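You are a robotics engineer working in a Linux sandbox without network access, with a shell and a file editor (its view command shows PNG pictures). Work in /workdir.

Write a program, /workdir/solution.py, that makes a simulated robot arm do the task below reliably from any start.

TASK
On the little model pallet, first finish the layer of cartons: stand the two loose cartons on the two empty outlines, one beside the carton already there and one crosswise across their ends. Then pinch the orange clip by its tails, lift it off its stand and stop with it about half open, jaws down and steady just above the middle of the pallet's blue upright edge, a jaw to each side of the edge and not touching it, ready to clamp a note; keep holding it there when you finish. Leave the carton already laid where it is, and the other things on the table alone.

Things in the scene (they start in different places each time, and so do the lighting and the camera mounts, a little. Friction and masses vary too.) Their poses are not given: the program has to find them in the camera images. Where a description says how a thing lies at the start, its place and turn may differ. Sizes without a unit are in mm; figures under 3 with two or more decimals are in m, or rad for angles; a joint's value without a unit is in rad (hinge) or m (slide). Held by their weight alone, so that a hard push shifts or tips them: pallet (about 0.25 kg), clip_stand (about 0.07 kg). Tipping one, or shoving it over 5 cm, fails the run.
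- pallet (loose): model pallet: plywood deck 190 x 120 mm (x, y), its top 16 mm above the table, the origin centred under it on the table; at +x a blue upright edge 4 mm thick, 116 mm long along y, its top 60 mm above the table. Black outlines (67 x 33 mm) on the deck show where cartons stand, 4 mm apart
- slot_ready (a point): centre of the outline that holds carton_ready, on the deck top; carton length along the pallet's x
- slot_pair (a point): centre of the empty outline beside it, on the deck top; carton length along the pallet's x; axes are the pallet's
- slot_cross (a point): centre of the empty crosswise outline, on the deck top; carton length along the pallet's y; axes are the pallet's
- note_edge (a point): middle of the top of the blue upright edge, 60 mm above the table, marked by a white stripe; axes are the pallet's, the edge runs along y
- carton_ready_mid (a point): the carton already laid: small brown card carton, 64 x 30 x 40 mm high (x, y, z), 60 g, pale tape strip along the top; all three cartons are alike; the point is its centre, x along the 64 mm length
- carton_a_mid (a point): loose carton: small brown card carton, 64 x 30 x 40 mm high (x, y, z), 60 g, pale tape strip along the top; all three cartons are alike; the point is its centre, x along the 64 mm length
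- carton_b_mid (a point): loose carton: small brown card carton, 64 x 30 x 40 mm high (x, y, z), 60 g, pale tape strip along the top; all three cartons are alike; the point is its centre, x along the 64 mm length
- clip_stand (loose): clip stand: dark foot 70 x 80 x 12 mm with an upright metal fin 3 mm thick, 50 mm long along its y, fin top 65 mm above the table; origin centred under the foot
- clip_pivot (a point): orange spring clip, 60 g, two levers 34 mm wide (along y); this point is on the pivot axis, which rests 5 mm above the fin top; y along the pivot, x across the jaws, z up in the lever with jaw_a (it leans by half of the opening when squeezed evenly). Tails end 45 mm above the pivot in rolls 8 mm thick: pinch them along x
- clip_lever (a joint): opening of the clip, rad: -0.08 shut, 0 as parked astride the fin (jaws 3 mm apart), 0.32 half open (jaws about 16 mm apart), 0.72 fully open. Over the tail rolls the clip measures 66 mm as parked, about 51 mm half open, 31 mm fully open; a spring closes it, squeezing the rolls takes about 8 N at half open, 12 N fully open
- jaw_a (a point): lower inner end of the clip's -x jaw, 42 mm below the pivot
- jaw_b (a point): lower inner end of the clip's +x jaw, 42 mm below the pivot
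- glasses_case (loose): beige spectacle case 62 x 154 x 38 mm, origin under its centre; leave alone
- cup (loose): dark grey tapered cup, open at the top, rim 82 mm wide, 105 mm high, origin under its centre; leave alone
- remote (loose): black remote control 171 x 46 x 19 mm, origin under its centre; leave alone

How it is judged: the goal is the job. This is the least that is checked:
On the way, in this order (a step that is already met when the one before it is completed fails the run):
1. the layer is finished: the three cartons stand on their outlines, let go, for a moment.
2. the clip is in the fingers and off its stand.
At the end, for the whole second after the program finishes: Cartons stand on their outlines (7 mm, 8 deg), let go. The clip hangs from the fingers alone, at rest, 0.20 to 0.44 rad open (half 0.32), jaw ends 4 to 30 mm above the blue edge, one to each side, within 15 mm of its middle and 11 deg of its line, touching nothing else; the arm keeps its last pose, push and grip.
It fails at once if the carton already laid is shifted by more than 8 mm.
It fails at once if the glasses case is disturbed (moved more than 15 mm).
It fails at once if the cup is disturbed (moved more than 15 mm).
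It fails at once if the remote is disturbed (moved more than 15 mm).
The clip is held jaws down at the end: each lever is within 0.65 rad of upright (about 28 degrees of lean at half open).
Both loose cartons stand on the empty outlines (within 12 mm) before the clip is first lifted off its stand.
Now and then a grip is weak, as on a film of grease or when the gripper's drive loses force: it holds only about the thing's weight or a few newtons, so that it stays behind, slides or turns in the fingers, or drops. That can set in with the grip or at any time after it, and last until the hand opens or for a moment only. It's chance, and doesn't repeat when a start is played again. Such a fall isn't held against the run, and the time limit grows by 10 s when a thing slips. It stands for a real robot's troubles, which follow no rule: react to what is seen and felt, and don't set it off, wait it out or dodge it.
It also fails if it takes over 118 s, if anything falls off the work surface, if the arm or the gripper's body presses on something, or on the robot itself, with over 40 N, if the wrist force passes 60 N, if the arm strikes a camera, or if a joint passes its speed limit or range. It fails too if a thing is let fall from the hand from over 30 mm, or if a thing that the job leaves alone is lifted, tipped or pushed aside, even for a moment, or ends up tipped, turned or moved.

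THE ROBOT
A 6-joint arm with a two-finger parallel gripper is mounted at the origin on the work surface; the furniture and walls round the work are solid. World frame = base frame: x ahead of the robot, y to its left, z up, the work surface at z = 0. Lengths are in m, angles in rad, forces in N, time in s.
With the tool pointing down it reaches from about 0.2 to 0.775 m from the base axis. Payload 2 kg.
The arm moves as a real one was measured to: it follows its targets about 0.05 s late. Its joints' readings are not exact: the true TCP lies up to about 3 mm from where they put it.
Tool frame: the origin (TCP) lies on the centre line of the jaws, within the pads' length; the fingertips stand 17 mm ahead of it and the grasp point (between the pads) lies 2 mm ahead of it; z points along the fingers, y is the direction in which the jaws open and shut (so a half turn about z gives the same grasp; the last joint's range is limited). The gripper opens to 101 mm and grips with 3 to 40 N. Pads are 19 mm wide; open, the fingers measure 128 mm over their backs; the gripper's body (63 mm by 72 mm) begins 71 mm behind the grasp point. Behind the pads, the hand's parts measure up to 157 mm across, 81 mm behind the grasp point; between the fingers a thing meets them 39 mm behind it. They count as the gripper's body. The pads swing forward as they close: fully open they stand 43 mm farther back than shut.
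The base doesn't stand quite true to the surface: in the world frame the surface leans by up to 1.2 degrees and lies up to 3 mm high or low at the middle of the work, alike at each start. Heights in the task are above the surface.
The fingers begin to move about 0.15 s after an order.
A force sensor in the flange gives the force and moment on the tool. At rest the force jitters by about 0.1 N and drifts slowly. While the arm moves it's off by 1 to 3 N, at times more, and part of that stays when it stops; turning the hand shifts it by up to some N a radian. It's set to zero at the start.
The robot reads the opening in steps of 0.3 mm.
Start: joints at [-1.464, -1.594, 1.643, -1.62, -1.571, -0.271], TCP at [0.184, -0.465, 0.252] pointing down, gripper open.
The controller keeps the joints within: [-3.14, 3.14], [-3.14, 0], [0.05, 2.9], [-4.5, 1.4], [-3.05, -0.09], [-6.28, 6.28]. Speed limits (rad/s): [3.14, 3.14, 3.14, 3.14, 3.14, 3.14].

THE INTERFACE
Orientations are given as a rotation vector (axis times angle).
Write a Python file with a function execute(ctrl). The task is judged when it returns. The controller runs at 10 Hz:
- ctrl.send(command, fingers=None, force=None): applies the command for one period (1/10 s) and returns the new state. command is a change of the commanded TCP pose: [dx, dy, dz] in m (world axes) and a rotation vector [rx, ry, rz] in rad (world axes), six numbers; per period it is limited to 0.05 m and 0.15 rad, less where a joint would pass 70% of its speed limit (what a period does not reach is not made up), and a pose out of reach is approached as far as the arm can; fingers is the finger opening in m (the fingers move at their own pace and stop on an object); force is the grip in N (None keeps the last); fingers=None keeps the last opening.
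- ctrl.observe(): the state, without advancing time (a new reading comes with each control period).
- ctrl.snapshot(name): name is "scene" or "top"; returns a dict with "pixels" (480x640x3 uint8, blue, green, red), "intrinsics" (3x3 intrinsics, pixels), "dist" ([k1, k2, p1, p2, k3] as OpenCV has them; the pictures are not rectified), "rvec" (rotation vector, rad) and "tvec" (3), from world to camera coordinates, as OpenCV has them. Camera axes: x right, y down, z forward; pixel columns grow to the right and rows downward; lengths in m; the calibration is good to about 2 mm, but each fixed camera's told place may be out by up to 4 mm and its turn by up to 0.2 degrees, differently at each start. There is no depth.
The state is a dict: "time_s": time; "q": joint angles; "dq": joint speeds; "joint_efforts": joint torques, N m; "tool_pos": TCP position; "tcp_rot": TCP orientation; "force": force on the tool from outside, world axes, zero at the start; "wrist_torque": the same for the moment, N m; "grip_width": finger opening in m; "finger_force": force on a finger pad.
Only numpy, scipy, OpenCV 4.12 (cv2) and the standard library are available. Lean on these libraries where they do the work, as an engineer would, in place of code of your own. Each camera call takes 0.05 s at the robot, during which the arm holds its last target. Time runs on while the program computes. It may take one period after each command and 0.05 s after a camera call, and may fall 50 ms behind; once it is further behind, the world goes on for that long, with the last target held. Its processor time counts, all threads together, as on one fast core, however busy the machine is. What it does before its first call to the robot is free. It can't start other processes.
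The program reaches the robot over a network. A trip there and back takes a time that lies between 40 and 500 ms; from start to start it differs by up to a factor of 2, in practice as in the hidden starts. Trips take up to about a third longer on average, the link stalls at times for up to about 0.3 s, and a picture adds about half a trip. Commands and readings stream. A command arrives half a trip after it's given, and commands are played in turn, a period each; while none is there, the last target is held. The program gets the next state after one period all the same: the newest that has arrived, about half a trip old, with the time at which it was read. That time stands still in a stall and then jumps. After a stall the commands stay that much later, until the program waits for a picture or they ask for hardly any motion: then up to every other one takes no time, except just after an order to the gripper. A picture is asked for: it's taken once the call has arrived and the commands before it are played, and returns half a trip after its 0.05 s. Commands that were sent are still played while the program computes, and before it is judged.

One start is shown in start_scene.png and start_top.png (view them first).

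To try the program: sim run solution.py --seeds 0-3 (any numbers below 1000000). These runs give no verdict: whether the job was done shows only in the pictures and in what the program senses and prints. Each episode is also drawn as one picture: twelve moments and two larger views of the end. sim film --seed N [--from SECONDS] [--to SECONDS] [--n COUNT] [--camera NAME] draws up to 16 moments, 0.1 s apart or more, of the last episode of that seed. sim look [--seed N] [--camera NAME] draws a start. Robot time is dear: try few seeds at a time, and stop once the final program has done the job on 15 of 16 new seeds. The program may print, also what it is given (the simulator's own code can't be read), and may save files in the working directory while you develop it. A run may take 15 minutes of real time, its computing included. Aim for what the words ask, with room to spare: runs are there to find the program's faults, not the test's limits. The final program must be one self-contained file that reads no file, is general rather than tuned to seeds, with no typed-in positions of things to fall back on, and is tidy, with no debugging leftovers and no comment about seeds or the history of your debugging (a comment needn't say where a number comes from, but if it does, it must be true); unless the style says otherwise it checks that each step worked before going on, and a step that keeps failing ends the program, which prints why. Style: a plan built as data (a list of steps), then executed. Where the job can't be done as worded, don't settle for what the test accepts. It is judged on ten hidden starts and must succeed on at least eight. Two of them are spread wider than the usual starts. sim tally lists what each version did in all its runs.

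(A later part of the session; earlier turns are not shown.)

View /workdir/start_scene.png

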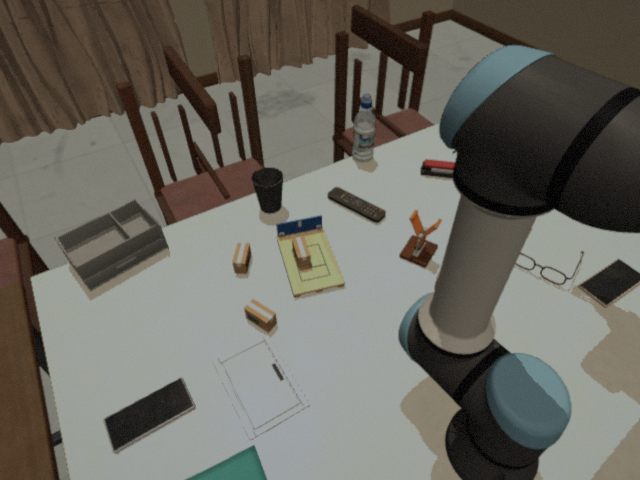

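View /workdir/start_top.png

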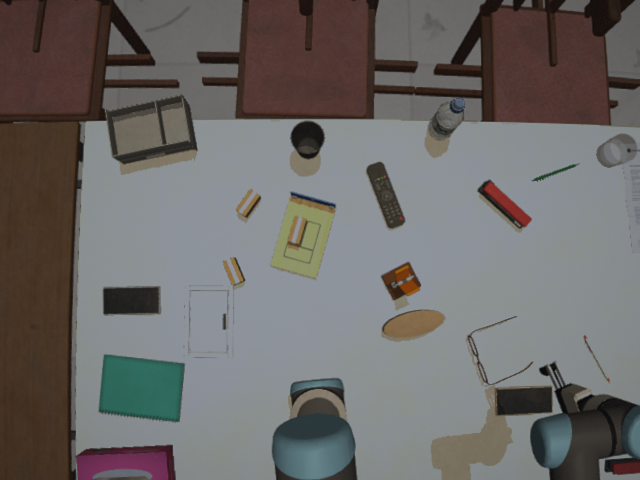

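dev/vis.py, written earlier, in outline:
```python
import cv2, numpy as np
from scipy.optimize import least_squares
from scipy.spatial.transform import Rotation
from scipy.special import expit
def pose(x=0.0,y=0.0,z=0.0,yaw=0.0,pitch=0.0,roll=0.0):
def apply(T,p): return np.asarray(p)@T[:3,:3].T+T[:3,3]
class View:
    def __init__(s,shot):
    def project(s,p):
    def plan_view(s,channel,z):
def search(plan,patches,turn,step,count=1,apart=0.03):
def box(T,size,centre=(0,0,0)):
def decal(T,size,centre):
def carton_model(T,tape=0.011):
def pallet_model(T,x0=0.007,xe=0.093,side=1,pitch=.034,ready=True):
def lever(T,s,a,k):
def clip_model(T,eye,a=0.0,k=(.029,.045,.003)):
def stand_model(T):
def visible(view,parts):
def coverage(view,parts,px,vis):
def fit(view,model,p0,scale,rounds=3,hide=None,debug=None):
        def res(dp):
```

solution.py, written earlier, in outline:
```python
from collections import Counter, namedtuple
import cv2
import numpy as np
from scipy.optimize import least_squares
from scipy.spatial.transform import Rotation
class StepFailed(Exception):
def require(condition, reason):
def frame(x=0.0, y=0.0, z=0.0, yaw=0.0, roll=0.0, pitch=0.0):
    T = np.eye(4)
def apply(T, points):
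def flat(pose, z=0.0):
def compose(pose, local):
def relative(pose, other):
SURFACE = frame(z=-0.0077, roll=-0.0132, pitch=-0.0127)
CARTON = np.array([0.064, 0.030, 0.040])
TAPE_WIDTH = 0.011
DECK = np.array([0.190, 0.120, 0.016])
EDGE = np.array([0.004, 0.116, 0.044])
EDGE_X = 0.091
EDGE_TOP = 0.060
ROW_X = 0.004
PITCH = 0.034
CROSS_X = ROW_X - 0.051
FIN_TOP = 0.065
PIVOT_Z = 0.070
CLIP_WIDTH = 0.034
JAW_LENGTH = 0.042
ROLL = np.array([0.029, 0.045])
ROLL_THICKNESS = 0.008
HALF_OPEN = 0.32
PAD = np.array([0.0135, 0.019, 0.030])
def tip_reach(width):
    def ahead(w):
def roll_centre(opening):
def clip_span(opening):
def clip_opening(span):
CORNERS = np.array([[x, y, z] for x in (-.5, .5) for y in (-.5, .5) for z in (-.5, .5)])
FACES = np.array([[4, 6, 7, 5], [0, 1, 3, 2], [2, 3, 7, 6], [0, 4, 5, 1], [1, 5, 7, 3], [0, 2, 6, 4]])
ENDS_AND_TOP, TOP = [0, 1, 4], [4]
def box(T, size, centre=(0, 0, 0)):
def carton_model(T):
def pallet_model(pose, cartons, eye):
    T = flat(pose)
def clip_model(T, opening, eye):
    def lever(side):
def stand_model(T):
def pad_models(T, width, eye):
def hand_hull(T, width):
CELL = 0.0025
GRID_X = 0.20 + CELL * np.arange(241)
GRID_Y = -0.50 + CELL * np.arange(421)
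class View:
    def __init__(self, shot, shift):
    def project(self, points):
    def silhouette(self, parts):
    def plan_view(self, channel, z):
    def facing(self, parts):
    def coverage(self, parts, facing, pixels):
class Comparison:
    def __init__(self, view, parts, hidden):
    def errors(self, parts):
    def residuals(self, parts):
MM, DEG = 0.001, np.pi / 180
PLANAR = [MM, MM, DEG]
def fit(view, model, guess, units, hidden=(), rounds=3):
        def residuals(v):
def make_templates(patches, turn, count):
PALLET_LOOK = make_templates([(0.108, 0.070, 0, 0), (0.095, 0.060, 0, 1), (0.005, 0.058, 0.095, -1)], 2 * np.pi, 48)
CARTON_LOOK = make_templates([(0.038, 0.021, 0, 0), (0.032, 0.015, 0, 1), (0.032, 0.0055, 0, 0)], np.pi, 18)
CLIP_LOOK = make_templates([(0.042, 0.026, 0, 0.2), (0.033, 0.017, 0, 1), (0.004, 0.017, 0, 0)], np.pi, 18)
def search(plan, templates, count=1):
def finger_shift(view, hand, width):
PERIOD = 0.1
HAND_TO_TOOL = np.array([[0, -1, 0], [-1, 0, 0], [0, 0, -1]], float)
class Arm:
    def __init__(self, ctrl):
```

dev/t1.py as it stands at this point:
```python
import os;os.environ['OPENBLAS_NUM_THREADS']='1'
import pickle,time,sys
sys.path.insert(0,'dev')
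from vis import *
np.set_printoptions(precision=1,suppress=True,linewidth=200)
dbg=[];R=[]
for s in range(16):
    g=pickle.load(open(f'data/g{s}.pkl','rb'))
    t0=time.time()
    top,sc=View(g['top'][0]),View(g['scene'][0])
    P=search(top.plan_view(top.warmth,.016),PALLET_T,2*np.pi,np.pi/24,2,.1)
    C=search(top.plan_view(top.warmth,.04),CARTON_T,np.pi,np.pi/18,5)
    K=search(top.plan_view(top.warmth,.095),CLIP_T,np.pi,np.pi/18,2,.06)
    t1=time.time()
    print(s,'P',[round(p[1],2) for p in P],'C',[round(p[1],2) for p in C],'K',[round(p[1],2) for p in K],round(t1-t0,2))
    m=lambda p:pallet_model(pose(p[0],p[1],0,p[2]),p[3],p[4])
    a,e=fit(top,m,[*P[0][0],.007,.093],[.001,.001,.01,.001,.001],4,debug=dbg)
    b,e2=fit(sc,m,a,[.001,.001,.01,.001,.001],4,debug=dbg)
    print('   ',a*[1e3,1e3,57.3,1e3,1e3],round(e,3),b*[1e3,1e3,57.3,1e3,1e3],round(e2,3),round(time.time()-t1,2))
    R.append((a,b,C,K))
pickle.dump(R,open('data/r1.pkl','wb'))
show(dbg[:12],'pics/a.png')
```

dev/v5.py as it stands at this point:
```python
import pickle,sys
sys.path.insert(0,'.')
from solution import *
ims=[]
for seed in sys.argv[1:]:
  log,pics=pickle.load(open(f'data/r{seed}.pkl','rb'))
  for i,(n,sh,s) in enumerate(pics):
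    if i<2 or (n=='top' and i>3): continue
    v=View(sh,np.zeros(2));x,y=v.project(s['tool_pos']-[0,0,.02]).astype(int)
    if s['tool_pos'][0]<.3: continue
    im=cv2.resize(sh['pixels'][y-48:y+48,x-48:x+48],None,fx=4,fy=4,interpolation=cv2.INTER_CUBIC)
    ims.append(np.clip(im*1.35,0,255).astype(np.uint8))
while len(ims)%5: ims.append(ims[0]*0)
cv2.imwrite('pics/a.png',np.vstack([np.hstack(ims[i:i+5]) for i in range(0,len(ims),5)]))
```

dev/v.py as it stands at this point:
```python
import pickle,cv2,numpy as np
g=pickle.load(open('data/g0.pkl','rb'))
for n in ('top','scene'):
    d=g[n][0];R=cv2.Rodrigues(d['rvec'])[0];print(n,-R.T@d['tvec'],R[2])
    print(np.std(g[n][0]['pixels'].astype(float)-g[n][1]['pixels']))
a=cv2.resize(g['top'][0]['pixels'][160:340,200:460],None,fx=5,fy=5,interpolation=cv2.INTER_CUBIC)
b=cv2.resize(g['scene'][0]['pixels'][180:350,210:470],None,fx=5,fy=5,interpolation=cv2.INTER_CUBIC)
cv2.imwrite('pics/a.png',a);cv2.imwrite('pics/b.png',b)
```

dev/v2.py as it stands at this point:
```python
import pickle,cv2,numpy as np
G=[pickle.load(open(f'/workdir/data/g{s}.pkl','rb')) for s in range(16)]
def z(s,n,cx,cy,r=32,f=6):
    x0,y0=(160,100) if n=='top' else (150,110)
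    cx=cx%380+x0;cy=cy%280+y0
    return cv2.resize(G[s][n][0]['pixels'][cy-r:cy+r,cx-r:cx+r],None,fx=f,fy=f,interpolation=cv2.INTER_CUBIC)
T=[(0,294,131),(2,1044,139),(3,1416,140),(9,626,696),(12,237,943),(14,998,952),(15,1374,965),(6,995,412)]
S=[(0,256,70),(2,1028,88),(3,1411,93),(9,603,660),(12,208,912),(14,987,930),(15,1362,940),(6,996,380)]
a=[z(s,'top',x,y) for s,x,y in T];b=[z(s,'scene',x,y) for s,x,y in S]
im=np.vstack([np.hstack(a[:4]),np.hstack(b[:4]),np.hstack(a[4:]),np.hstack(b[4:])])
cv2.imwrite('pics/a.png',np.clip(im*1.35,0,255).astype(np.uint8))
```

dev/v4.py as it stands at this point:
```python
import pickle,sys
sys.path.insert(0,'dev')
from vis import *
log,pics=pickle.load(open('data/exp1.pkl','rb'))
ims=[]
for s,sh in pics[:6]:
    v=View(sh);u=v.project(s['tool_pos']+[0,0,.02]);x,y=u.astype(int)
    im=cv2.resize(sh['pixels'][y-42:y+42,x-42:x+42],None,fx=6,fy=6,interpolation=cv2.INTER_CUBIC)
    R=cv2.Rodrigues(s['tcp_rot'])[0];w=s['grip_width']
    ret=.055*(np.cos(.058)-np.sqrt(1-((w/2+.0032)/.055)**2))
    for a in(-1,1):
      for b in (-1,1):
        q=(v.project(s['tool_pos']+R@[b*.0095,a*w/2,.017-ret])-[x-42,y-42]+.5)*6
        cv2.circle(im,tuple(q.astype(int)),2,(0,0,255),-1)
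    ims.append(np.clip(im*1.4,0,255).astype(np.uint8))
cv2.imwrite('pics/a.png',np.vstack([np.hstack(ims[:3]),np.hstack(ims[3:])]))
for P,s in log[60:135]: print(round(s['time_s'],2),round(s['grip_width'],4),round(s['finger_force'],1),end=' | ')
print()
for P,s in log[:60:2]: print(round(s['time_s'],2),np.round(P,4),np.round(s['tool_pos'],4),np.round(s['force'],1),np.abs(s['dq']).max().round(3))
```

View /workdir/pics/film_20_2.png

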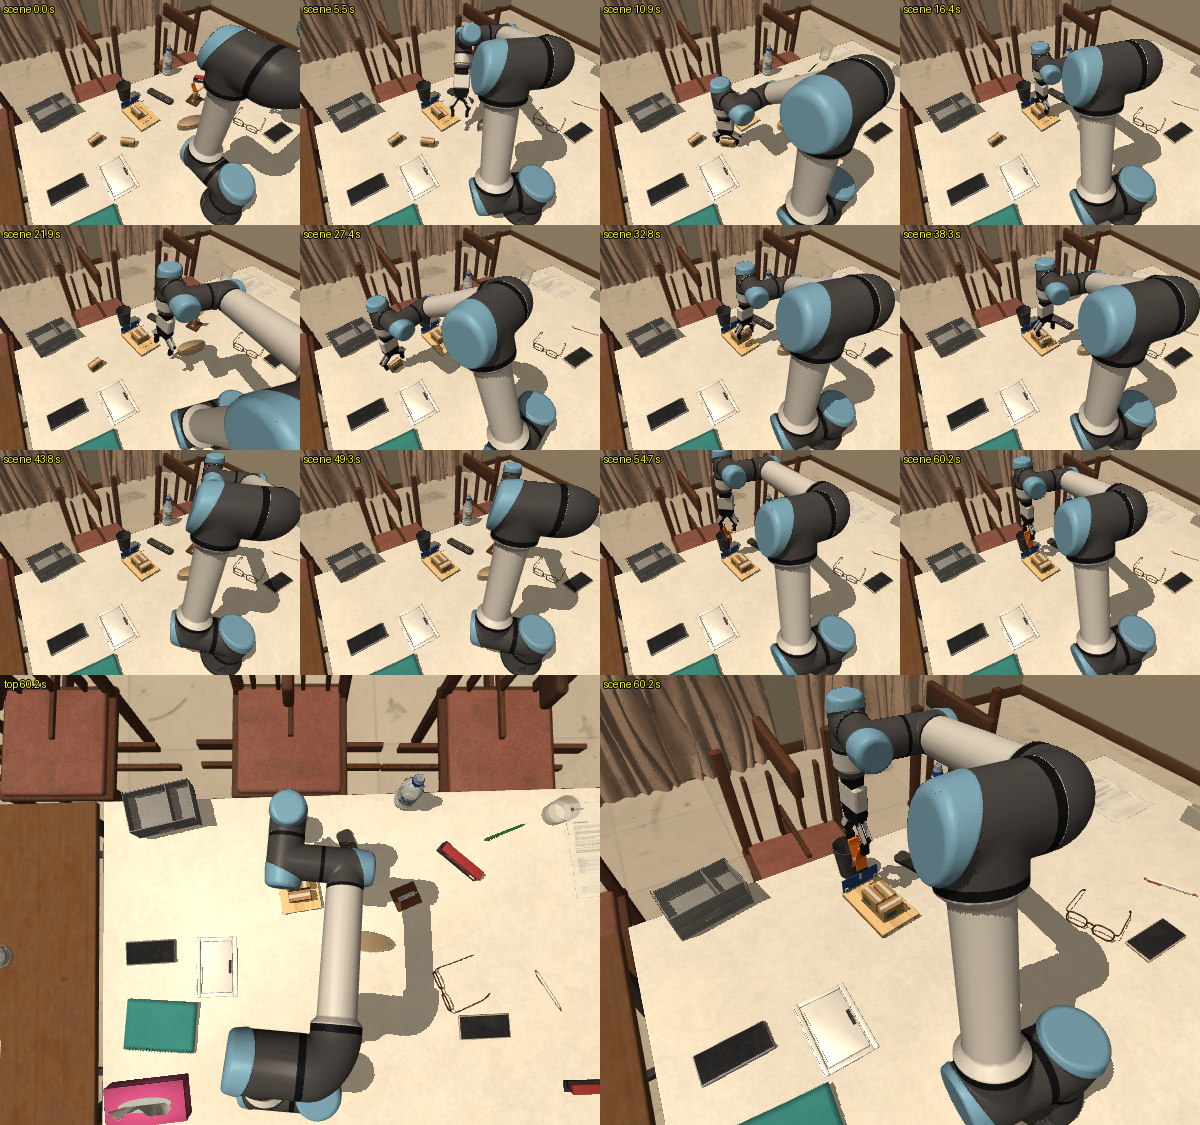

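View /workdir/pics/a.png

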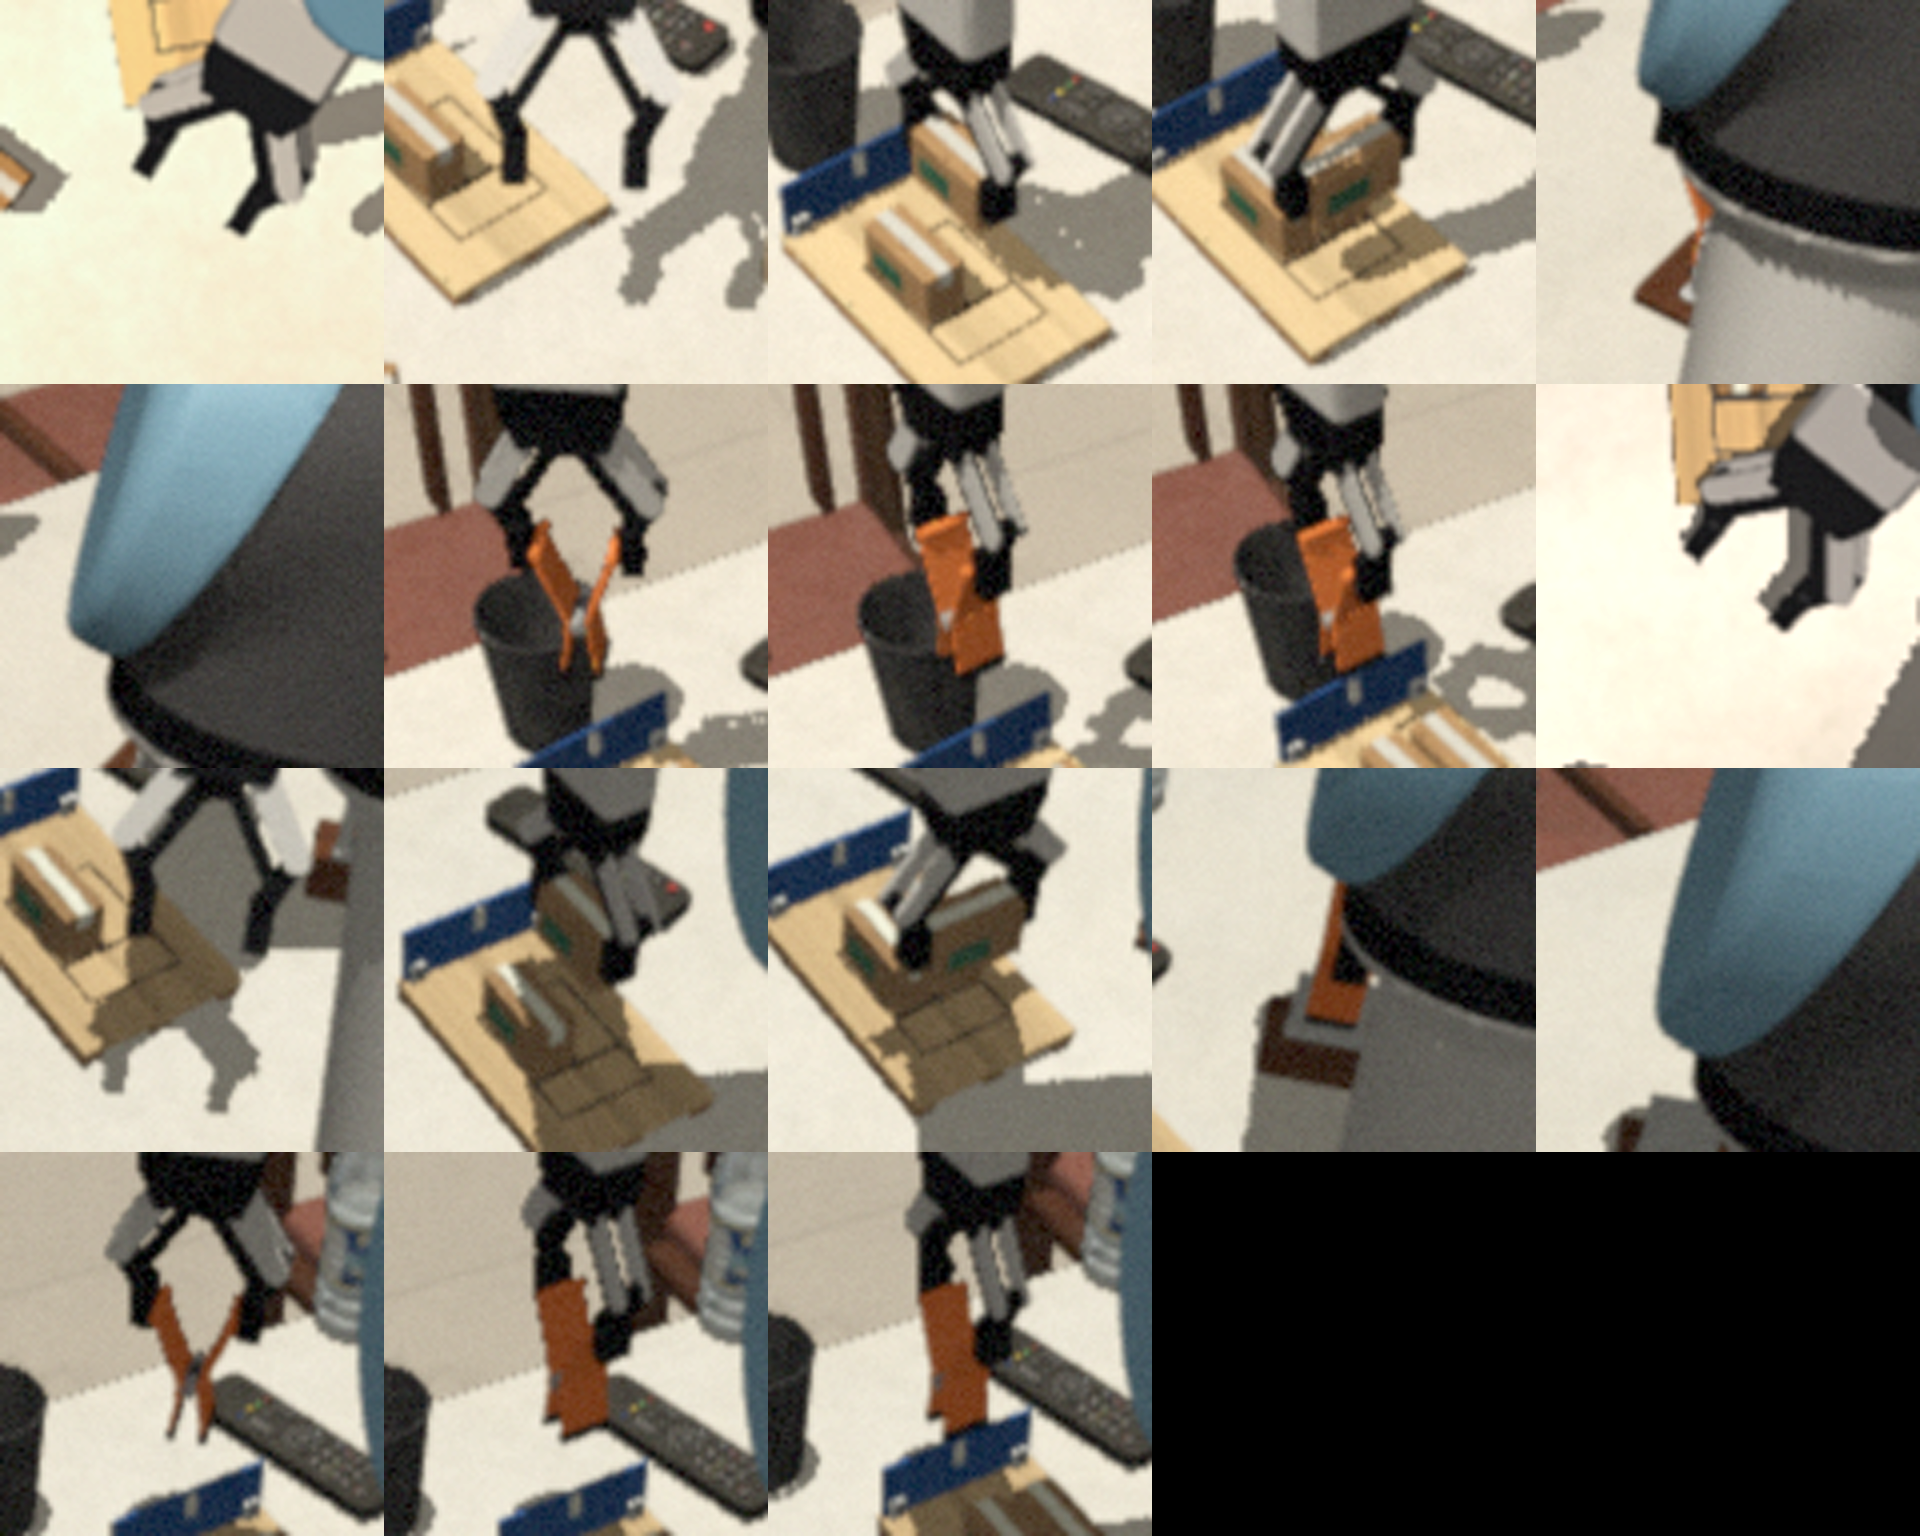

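```bash
cd /workdir; cat > dev/t3.py <<'E'
import os;os.environ['OPENBLAS_NUM_THREADS']='1'
import pickle,time,sys
sys.path.insert(0,'.');sys.path.insert(0,'dev')
import solution
from solution import *
from vis import show
np.set_printoptions(precision=1,suppress=True,linewidth=200)
def hand(s):
    class C:
        def observe(self): return s
    return frame(*Arm(C()).target),s['grip_width']
dbg=[]
def draw(v,parts,hid):
    c=Comparison(v,parts,hid);e=c.errors(parts);px=c.pixels[:,:2].astype(int)
    syn=v.image*0.5;syn[px[:,1],px[:,0]]=c.seen-e
    x,y=px.mean(0).astype(int);w=np.s_[y-30:y+30,x-30:x+30];dbg.append((v.image[w],syn[w]))
for seed in (2,3):
    log,pics=pickle.load(open(f'data/r{seed}.pkl','rb'))
    sh={}
    for n,p,s in pics[2:4]:
        v=View(p,np.zeros(2));v.light=np.log(v.light+.08);T,w=hand(s);sh[n]=finger_shift(v,T,w);draw(v,pad_models(T,w,v.eye),hand_hull(T,w))
    for n,p,s in pics[-3:]:
        v=View(p,sh[n]);T,w=hand(s);op=clip_opening(w)
        def m(q):
            C=T@frame(q[4],q[0],q[1]+PAD[2]/2-tip_reach(w),0,q[2],q[3])@frame(z=-roll_centre(op)[1])
            far,near=pad_models(T,w,v.eye)
            return [far]+clip_model(C,op,v.eye)+[near]
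        q,e=fit(v,m,np.zeros(5),[MM,MM,DEG,DEG,MM],hand_hull(T,w),rounds=4);print(seed,q/[MM,MM,DEG,DEG,MM],e)
        draw(v,m(q),hand_hull(T,w))
show(dbg,'pics/a.png',per=5,S=360)
STRIPE=make_templates([(0.032, 0.015, 0, 1), (0.032, 0.0055, 0, 0)], np.pi, 18)
def rep(p):
    top=View(p,np.zeros(2))
    print([(int(c[0]*1e3),int(c[1]*1e3),round(s,2)) for c,s in search(top.plan_view(top.warmth,.04),STRIPE,6)])
for s in range(16): rep(pickle.load(open(f'data/g{s}.pkl','rb'))['top'][0])
for seed in (2,3):
    for n,p,s in pickle.load(open(f'data/r{seed}.pkl','rb'))[1][4:]:
        if n=='top': rep(p)
log,pics=pickle.load(open(f'data/r2.pkl','rb'))
for c,f,fo,s in log:
    if 46<s['time_s']<50.5: print(round(s['time_s'],2),f and round(f,4),round(s['grip_width'],4),round(s['finger_force'],1),round(s['tool_pos'][2],4),s['force'])
E
python3 dev/t3.py
```

View /workdir/pics/a.png

```text
fingers [ 0.3 -2.7] 0.85 0.054
fingers [-1.7  1.1] 0.86 0.072
2 [-0.8 -3.2 -1.2  1.4  0.3] 0.08629951770413406
2 [  4.4   5.   -2.2  -2.3 -10.5] 0.06972299502788948
2 [-1.9 -2.1 -2.9 -5.5 -3.1] 0.045469367296792046
fingers [ 2.3 -1.7] 0.87 0.082
fingers [-0.3 -1.4] 0.74 0.047
3 [ 8.2  2.9  0.8 -0.6 -0.8] 0.08058568910708563
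3 [ 4.7  0.5 -1.8 -2.6 -5.6] 0.06365358447533284
3 [-1.3 -1.8  0.7  1.4  4.9] 0.05031550938070326
[(587, 137, 0.96), (675, 109, 0.89), (447, 227, 0.88), (672, 147, 0.86), (647, 277, 0.84), (675, 82, 0.74)]
[(605, -7, 0.88), (440, 224, 0.86), (690, 20, 0.84), (697, -7, 0.83), (645, 195, 0.81), (705, -32, 0.79)]
[(582, 57, 0.95), (442, 177, 0.87), (667, 62, 0.84), (535, 305, 0.84), (672, 27, 0.83), (522, -287, 0.79)]
[(567, -47, 0.93), (667, 235, 0.87), (655, -82, 0.85), (652, -44, 0.84), (540, 130, 0.82), (652, -17, 0.72)]
[(540, 84, 0.88), (440, 227, 0.85), (522, 382, 0.84), (515, -320, 0.76), (515, 92, 0.75), (622, 65, 0.74)]
[(622, 27, 0.93), (647, 257, 0.9), (497, 330, 0.87), (707, 37, 0.83), (712, 0, 0.82), (647, 30, 0.75)]
[(615, -2, 0.88), (470, 375, 0.84), (447, 227, 0.76), (640, -5, 0.75), (700, -15, 0.73), (697, -49, 0.71)]
[(577, 92, 0.96), (502, 229, 0.92), (455, 339, 0.85), (662, 62, 0.81), (657, 37, 0.79), (667, 87, 0.76)]
[(625, 82, 0.96), (445, 240, 0.87), (635, 219, 0.86), (712, 84, 0.83), (717, 52, 0.81), (650, 87, 0.76)]
[(637, 15, 0.9), (637, 282, 0.88), (554, 214, 0.81), (730, -2, 0.81), (720, 32, 0.8), (712, 60, 0.75)]
[(662, -67, 0.85), (577, -44, 0.84), (655, -99, 0.83), (597, 214, 0.82), (437, 347, 0.8), (667, -42, 0.74)]
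[(482, -92, 0.92), (445, 365, 0.88), (490, 117, 0.85), (554, -149, 0.82), (565, -117, 0.81), (457, -84, 0.72)]
[(477, -2, 0.94), (512, 315, 0.79), (587, 247, 0.79), (562, -34, 0.75), (557, -60, 0.74), (567, -10, 0.73)]
[(490, -2, 0.91), (497, 395, 0.83), (492, 305, 0.81), (572, -24, 0.76), (567, -54, 0.76), (545, -175, 0.72)]
[(522, 75, 0.95), (545, 217, 0.92), (445, 280, 0.87), (602, 37, 0.87), (607, 62, 0.86), (597, 12, 0.83)]
[(607, 47, 0.93), (535, 142, 0.87), (635, 247, 0.78), (632, 52, 0.77), (700, 40, 0.72), (692, 70, 0.7)]
[(582, 57, 0.95), (582, 20, 0.94), (670, 42, 0.84), (667, 67, 0.84), (535, 305, 0.84), (522, -287, 0.79)]
[(582, 57, 0.95), (585, 20, 0.94), (532, 30, 0.93), (667, 67, 0.85), (672, 32, 0.84), (522, -287, 0.79)]
[(567, -84, 0.93), (567, -47, 0.92), (655, -80, 0.85), (652, -37, 0.83), (540, 130, 0.82), (542, -49, 0.68)]
[(567, -84, 0.93), (567, -47, 0.91), (515, -67, 0.9), (655, -80, 0.84), (652, -37, 0.83), (512, -42, 0.68)]
46.03 0.07 0.0839 0.0 0.1061 [-0.1  0.   0.3]
46.17 None 0.0839 0.0 0.1061 [-0.  -0.1  0.2]
46.28 None 0.0839 0.0 0.1061 [ 0.1 -0.2 -0.1]
46.38 None 0.0839 0.0 0.1061 [0.1 0.1 0.2]
46.49 None 0.0839 0.0 0.1061 [0.  0.2 0.5]
46.57 None 0.0839 0.0 0.1061 [0.2 0.  0.1]
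46.67 None 0.0782 0.0 0.1061 [-0.  -0.1 -0.1]
46.78 None 0.0699 0.2 0.1062 [0.4 0.3 0.6]
46.87 0.0684 0.0699 0.2 0.1062 [0.4 0.2 0.3]
46.97 0.0668 0.0699 0.2 0.1062 [0.4 0.2 0.5]
47.05 0.0652 0.0699 0.2 0.1062 [0.5 0.1 0.9]
47.15 0.0636 0.0699 0.2 0.1062 [0.5 0.2 0.6]
47.27 0.0621 0.0699 0.2 0.1062 [ 0.5 -0.   0.4]
47.38 0.0605 0.0699 0.2 0.1062 [0.5 0.1 0.7]
47.48 0.0589 0.0686 0.3 0.1062 [0.6 0.3 0.8]
47.58 0.0573 0.067 0.2 0.1062 [0.1 0.3 0.6]
47.68 0.0557 0.0654 4.6 0.1067 [0.1 0.1 0.2]
47.78 0.0541 0.0638 5.0 0.1079 [-0.2  0.4  0.3]
47.88 0.0525 0.0622 5.5 0.1091 [0.1 0.5 0.4]
47.96 0.0509 0.0609 6.9 0.11 [-0.5  0.3  3.1]
48.06 0.0509 0.0593 7.3 0.1111 [-1.   0.1  3.8]
48.17 0.0509 0.0577 7.1 0.1123 [-0.6  0.   2. ]
48.28 None 0.0561 7.3 0.1133 [-0.3  0.   1.5]
48.38 None 0.0545 7.9 0.1142 [-0.4  0.4  2.7]
48.48 None 0.053 8.3 0.1152 [-0.2  0.3  3.3]
48.59 None 0.0514 8.5 0.1161 [0.2 0.4 2.4]
48.65 None 0.0514 8.6 0.1161 [0.3 0.7 3.2]
48.72 None 0.0514 8.7 0.1161 [0.8 0.2 3.7]
48.86 None 0.0514 8.7 0.1161 [-0.  -0.3  4. ]
48.98 None 0.0514 8.7 0.1161 [0.1 0.3 3.7]
49.08 None 0.0514 7.5 0.1164 [-0.3 -0.3 -1.1]
49.17 None 0.0514 7.5 0.1177 [ 0.2  0.4 -1.1]
49.25 None 0.0514 7.5 0.1208 [-0.3 -0.2 -1.3]
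49.35 None 0.0514 7.5 0.1264 [-0.2  0.1 -1.4]
49.48 None 0.0514 7.5 0.1337 [-0.2 -0.3 -3.2]
49.55 None 0.0514 7.5 0.138 [ 0.8 -0.2 -0.9]
49.64 None 0.0514 7.5 0.146 [ 0.5 -0.2 -0.8]
49.79 None 0.0514 7.5 0.1598 [-0.1  0.4 -1.2]
49.85 None 0.0514 7.5 0.1652 [-0.2 -0.2 -1.5]
49.95 None 0.0514 7.5 0.1727 [ 0.6 -0.2 -0.9]
50.09 None 0.0514 7.5 0.1846 [ 0.4 -0.6 -0.9]
```

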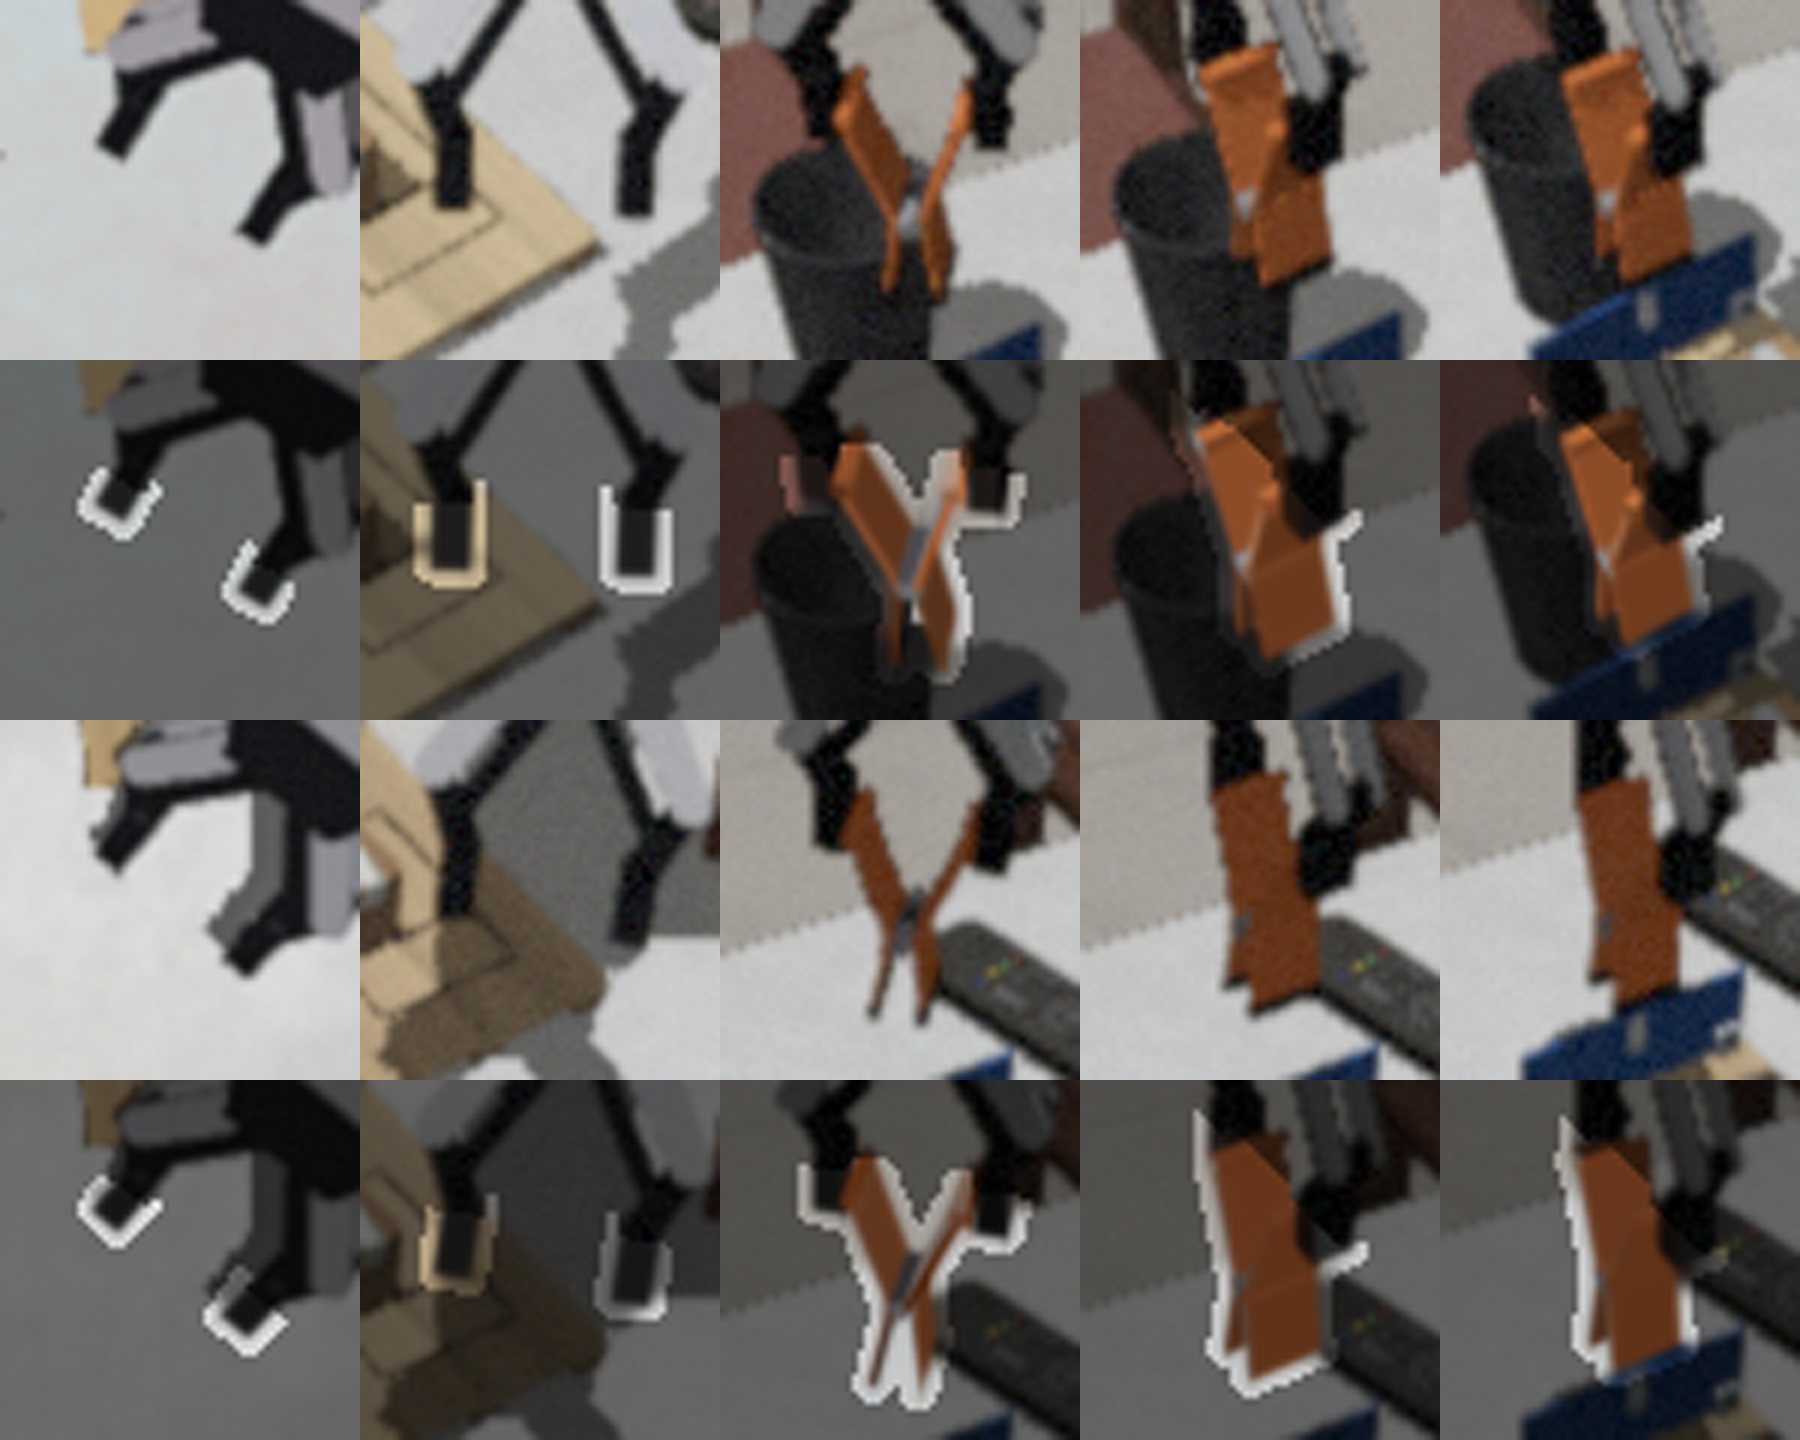

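```bash
cd /workdir; cat > dev/t4.py <<'E'
import os;os.environ['OPENBLAS_NUM_THREADS']='1'
import pickle,time,sys
sys.path.insert(0,'.');sys.path.insert(0,'dev')
import solution
from solution import *
np.set_printoptions(precision=2,suppress=True,linewidth=200)
def hand(s):
    class C:
        def observe(self): return s
    return frame(*Arm(C()).target),s['grip_width']
# pad dimensions, seen from the side at several turns
log,pics=pickle.load(open('data/exp1.pkl','rb'))
L=[(p,s) for s,p in pics[1:5]]
for seed in (2,3): L+=[(p,s) for n,p,s in pickle.load(open(f'data/r{seed}.pkl','rb'))[1][2:4]]
for p,s in L:
    v=View(p,np.zeros(2));v.light=np.log(v.light+.08);T,w=hand(s);finger_shift(v,T,w)
    ac=v.extrinsics[:2,:3]
    def m(q): return [box(T,(q[2],.019,.03),(k*(w+q[3]+q[2])/2,0,.015-tip_reach(w)))+q[:2]@ac for k in(-1,1)]
    print(fit(v,m,[0,0,.0135,0],[MM]*4,hand_hull(T,w))[0]*1e3)
STRIPE=make_templates([(0.032, 0.015, 0, 1), (0.032, 0.0055, 0, 0)], np.pi, 18)
def rep(p):
    top=View(p,np.zeros(2));out=[]
    for c,s in search(top.plan_view(abs(top.warmth),.04),STRIPE,6):
        g=np.array([[(x,y,0) for x in np.linspace(-.025,.025,9)] for y in(-.0105,0,.0105)])
        uv=top.project(apply(flat(c,.04),g)).astype(np.float32)
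        W=np.median(cv2.remap(top.warmth,uv,None,1),1);Lg=np.median(cv2.remap(top.light,uv,None,1),1)
        out.append(f"({c[0]*1e3:.0f},{c[1]*1e3:.0f} {s:.2f} w{min(W[0],W[2])-W[1]:.2f} l{Lg[1]/max(Lg[0],Lg[2]):.2f})")
    print(*out)
for s in range(16): rep(pickle.load(open(f'data/g{s}.pkl','rb'))['top'][0])
for seed in (2,3):
    for n,p,s in pickle.load(open(f'data/r{seed}.pkl','rb'))[1][4:]:
        if n=='top': rep(p)
E
python3 dev/t4.py; sim film --seed 3 --from 54 --to 57 --n 2 --camera scene; sim film --seed 3 --camera side
```

```text
fingers [-1.03 -1.52] 0.84 0.083
[ 0.04  0.26 12.61 -0.05]
fingers [-1.06 -1.36] 0.84 0.083
[ 0.    0.16 12.35  0.22]
fingers [-1.11 -1.35] 0.85 0.07
[ 0.12  0.11 12.41  0.49]
fingers [-1.14 -1.35] 0.82 0.069
[ 0.08  0.08 12.23  0.83]
fingers [ 0.34 -2.72] 0.85 0.054
[-0.15 -0.06 12.23  0.92]
fingers [-1.7   1.05] 0.86 0.072
[ 0.43  0.19 12.55 -0.01]
fingers [ 2.33 -1.67] 0.87 0.082
[ 0.02  0.22 13.3   0.35]
fingers [-0.29 -1.44] 0.74 0.047
[-0.26  0.55 13.14 -0.69]
(588,138 0.96 w0.51 l1.57) (448,228 0.88 w0.52 l1.60) (648,277 0.84 w0.51 l1.58) (615,138 0.73 w0.49 l1.55) (560,138 0.72 w0.50 l1.56) (570,-295 0.67 w1.37 l1.70)
(605,-8 0.88 w0.56 l1.55) (440,225 0.86 w0.56 l1.53) (645,195 0.81 w0.54 l1.53) (630,0 0.75 w0.54 l1.51) (580,-13 0.67 w0.52 l1.43) (605,-265 0.64 w1.32 l1.48)
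(582,57 0.95 w0.55 l1.55) (442,178 0.87 w0.55 l1.56) (535,305 0.84 w0.54 l1.54) (522,-288 0.78 w1.31 l1.59) (558,52 0.72 w0.53 l1.53) (608,62 0.69 w0.52 l1.51)
(200,550 0.97 w-0.59 l1.00) (568,-47 0.93 w0.46 l1.83) (668,235 0.87 w0.43 l1.77) (540,130 0.81 w0.44 l1.85) (542,-50 0.67 w0.43 l1.83) (595,-47 0.66 w0.45 l1.73)
(540,85 0.88 w0.70 l1.51) (440,228 0.85 w0.71 l1.51) (522,383 0.84 w0.71 l1.50) (515,-320 0.76 w1.28 l1.42) (515,93 0.75 w0.67 l1.48) (565,78 0.72 w0.68 l1.45)
(622,27 0.93 w0.63 l1.32) (648,258 0.90 w0.64 l1.33) (498,330 0.87 w0.63 l1.32) (200,550 0.79 w-0.30 l0.69) (648,30 0.75 w0.59 l1.30) (598,25 0.72 w0.57 l1.28)
(200,550 0.95 w-0.46 l0.88) (615,-3 0.88 w0.47 l1.41) (470,375 0.84 w0.51 l1.43) (448,228 0.76 w0.48 l1.42) (640,-5 0.75 w0.45 l1.38) (590,0 0.67 w0.39 l1.37)
(578,93 0.96 w0.67 l1.61) (502,230 0.92 w0.68 l1.62) (455,340 0.85 w0.67 l1.61) (200,550 0.81 w-0.37 l0.67) (602,88 0.73 w0.63 l1.54) (552,98 0.72 w0.67 l1.59)
(625,83 0.96 w0.69 l1.40) (445,240 0.87 w0.71 l1.38) (635,220 0.86 w0.69 l1.40) (650,88 0.76 w0.69 l1.38) (200,550 0.72 w-0.21 l0.59) (600,78 0.70 w0.64 l1.36)
(638,15 0.90 w0.69 l1.44) (638,282 0.87 w0.68 l1.43) (555,215 0.81 w0.68 l1.43) (612,10 0.73 w0.67 l1.43) (663,22 0.71 w0.62 l1.39) (550,-182 0.66 w1.29 l1.43)
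(578,-45 0.84 w0.38 l1.52) (598,215 0.82 w0.35 l1.50) (438,348 0.80 w0.35 l1.50) (602,-50 0.68 w0.38 l1.48) (552,-40 0.63 w0.37 l1.52) (490,-340 0.61 w1.15 l1.57)
(483,-92 0.92 w0.50 l1.46) (445,365 0.88 w0.50 l1.47) (490,118 0.85 w0.50 l1.47) (200,550 0.81 w-0.55 l0.90) (458,-85 0.72 w0.48 l1.43) (548,-292 0.69 w1.12 l1.13)
(478,-3 0.94 w0.58 l1.55) (512,315 0.80 w0.58 l1.54) (588,248 0.79 w0.57 l1.54) (502,-8 0.71 w0.56 l1.55) (452,3 0.69 w0.56 l1.52) (635,-180 0.68 w1.29 l1.83)
(490,-3 0.91 w0.42 l1.43) (498,395 0.83 w0.39 l1.41) (492,305 0.81 w0.40 l1.43) (465,3 0.72 w0.41 l1.41) (545,-175 0.68 w0.78 l1.50) (200,550 0.68 w-0.23 l0.57)
(522,75 0.94 w0.48 l1.74) (545,218 0.91 w0.49 l1.74) (445,280 0.86 w0.49 l1.74) (498,80 0.72 w0.47 l1.72) (548,70 0.72 w0.46 l1.69) (610,-172 0.71 w1.20 l1.46)
(608,47 0.93 w0.60 l1.34) (535,142 0.87 w0.58 l1.34) (635,248 0.78 w0.56 l1.33) (633,52 0.77 w0.59 l1.35) (582,42 0.70 w0.59 l1.31) (565,-155 0.68 w0.67 l1.48)
(582,57 0.95 w0.54 l1.55) (582,20 0.94 w0.55 l1.53) (535,305 0.84 w0.53 l1.52) (522,-288 0.78 w1.31 l1.58) (608,25 0.74 w0.53 l1.51) (558,52 0.73 w0.53 l1.52)
(582,57 0.95 w0.55 l1.56) (585,20 0.94 w0.55 l1.54) (532,30 0.93 w0.54 l1.53) (522,-288 0.78 w1.29 l1.57) (528,55 0.77 w0.54 l1.51) (610,25 0.73 w0.54 l1.51)
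(200,550 0.97 w-0.59 l1.00) (568,-85 0.93 w0.45 l1.84) (568,-47 0.92 w0.46 l1.83) (540,130 0.82 w0.44 l1.85) (542,-50 0.68 w0.44 l1.87) (595,-85 0.67 w0.44 l1.73)
(200,550 0.97 w-0.60 l1.00) (568,-85 0.93 w0.46 l1.84) (568,-47 0.91 w0.46 l1.84) (515,-68 0.90 w0.45 l1.86) (512,-42 0.68 w0.42 l1.74) (595,-85 0.67 w0.44 l1.76)
picture: /workdir/pics/part_0_3.png
refused: cameras: scene, top
```

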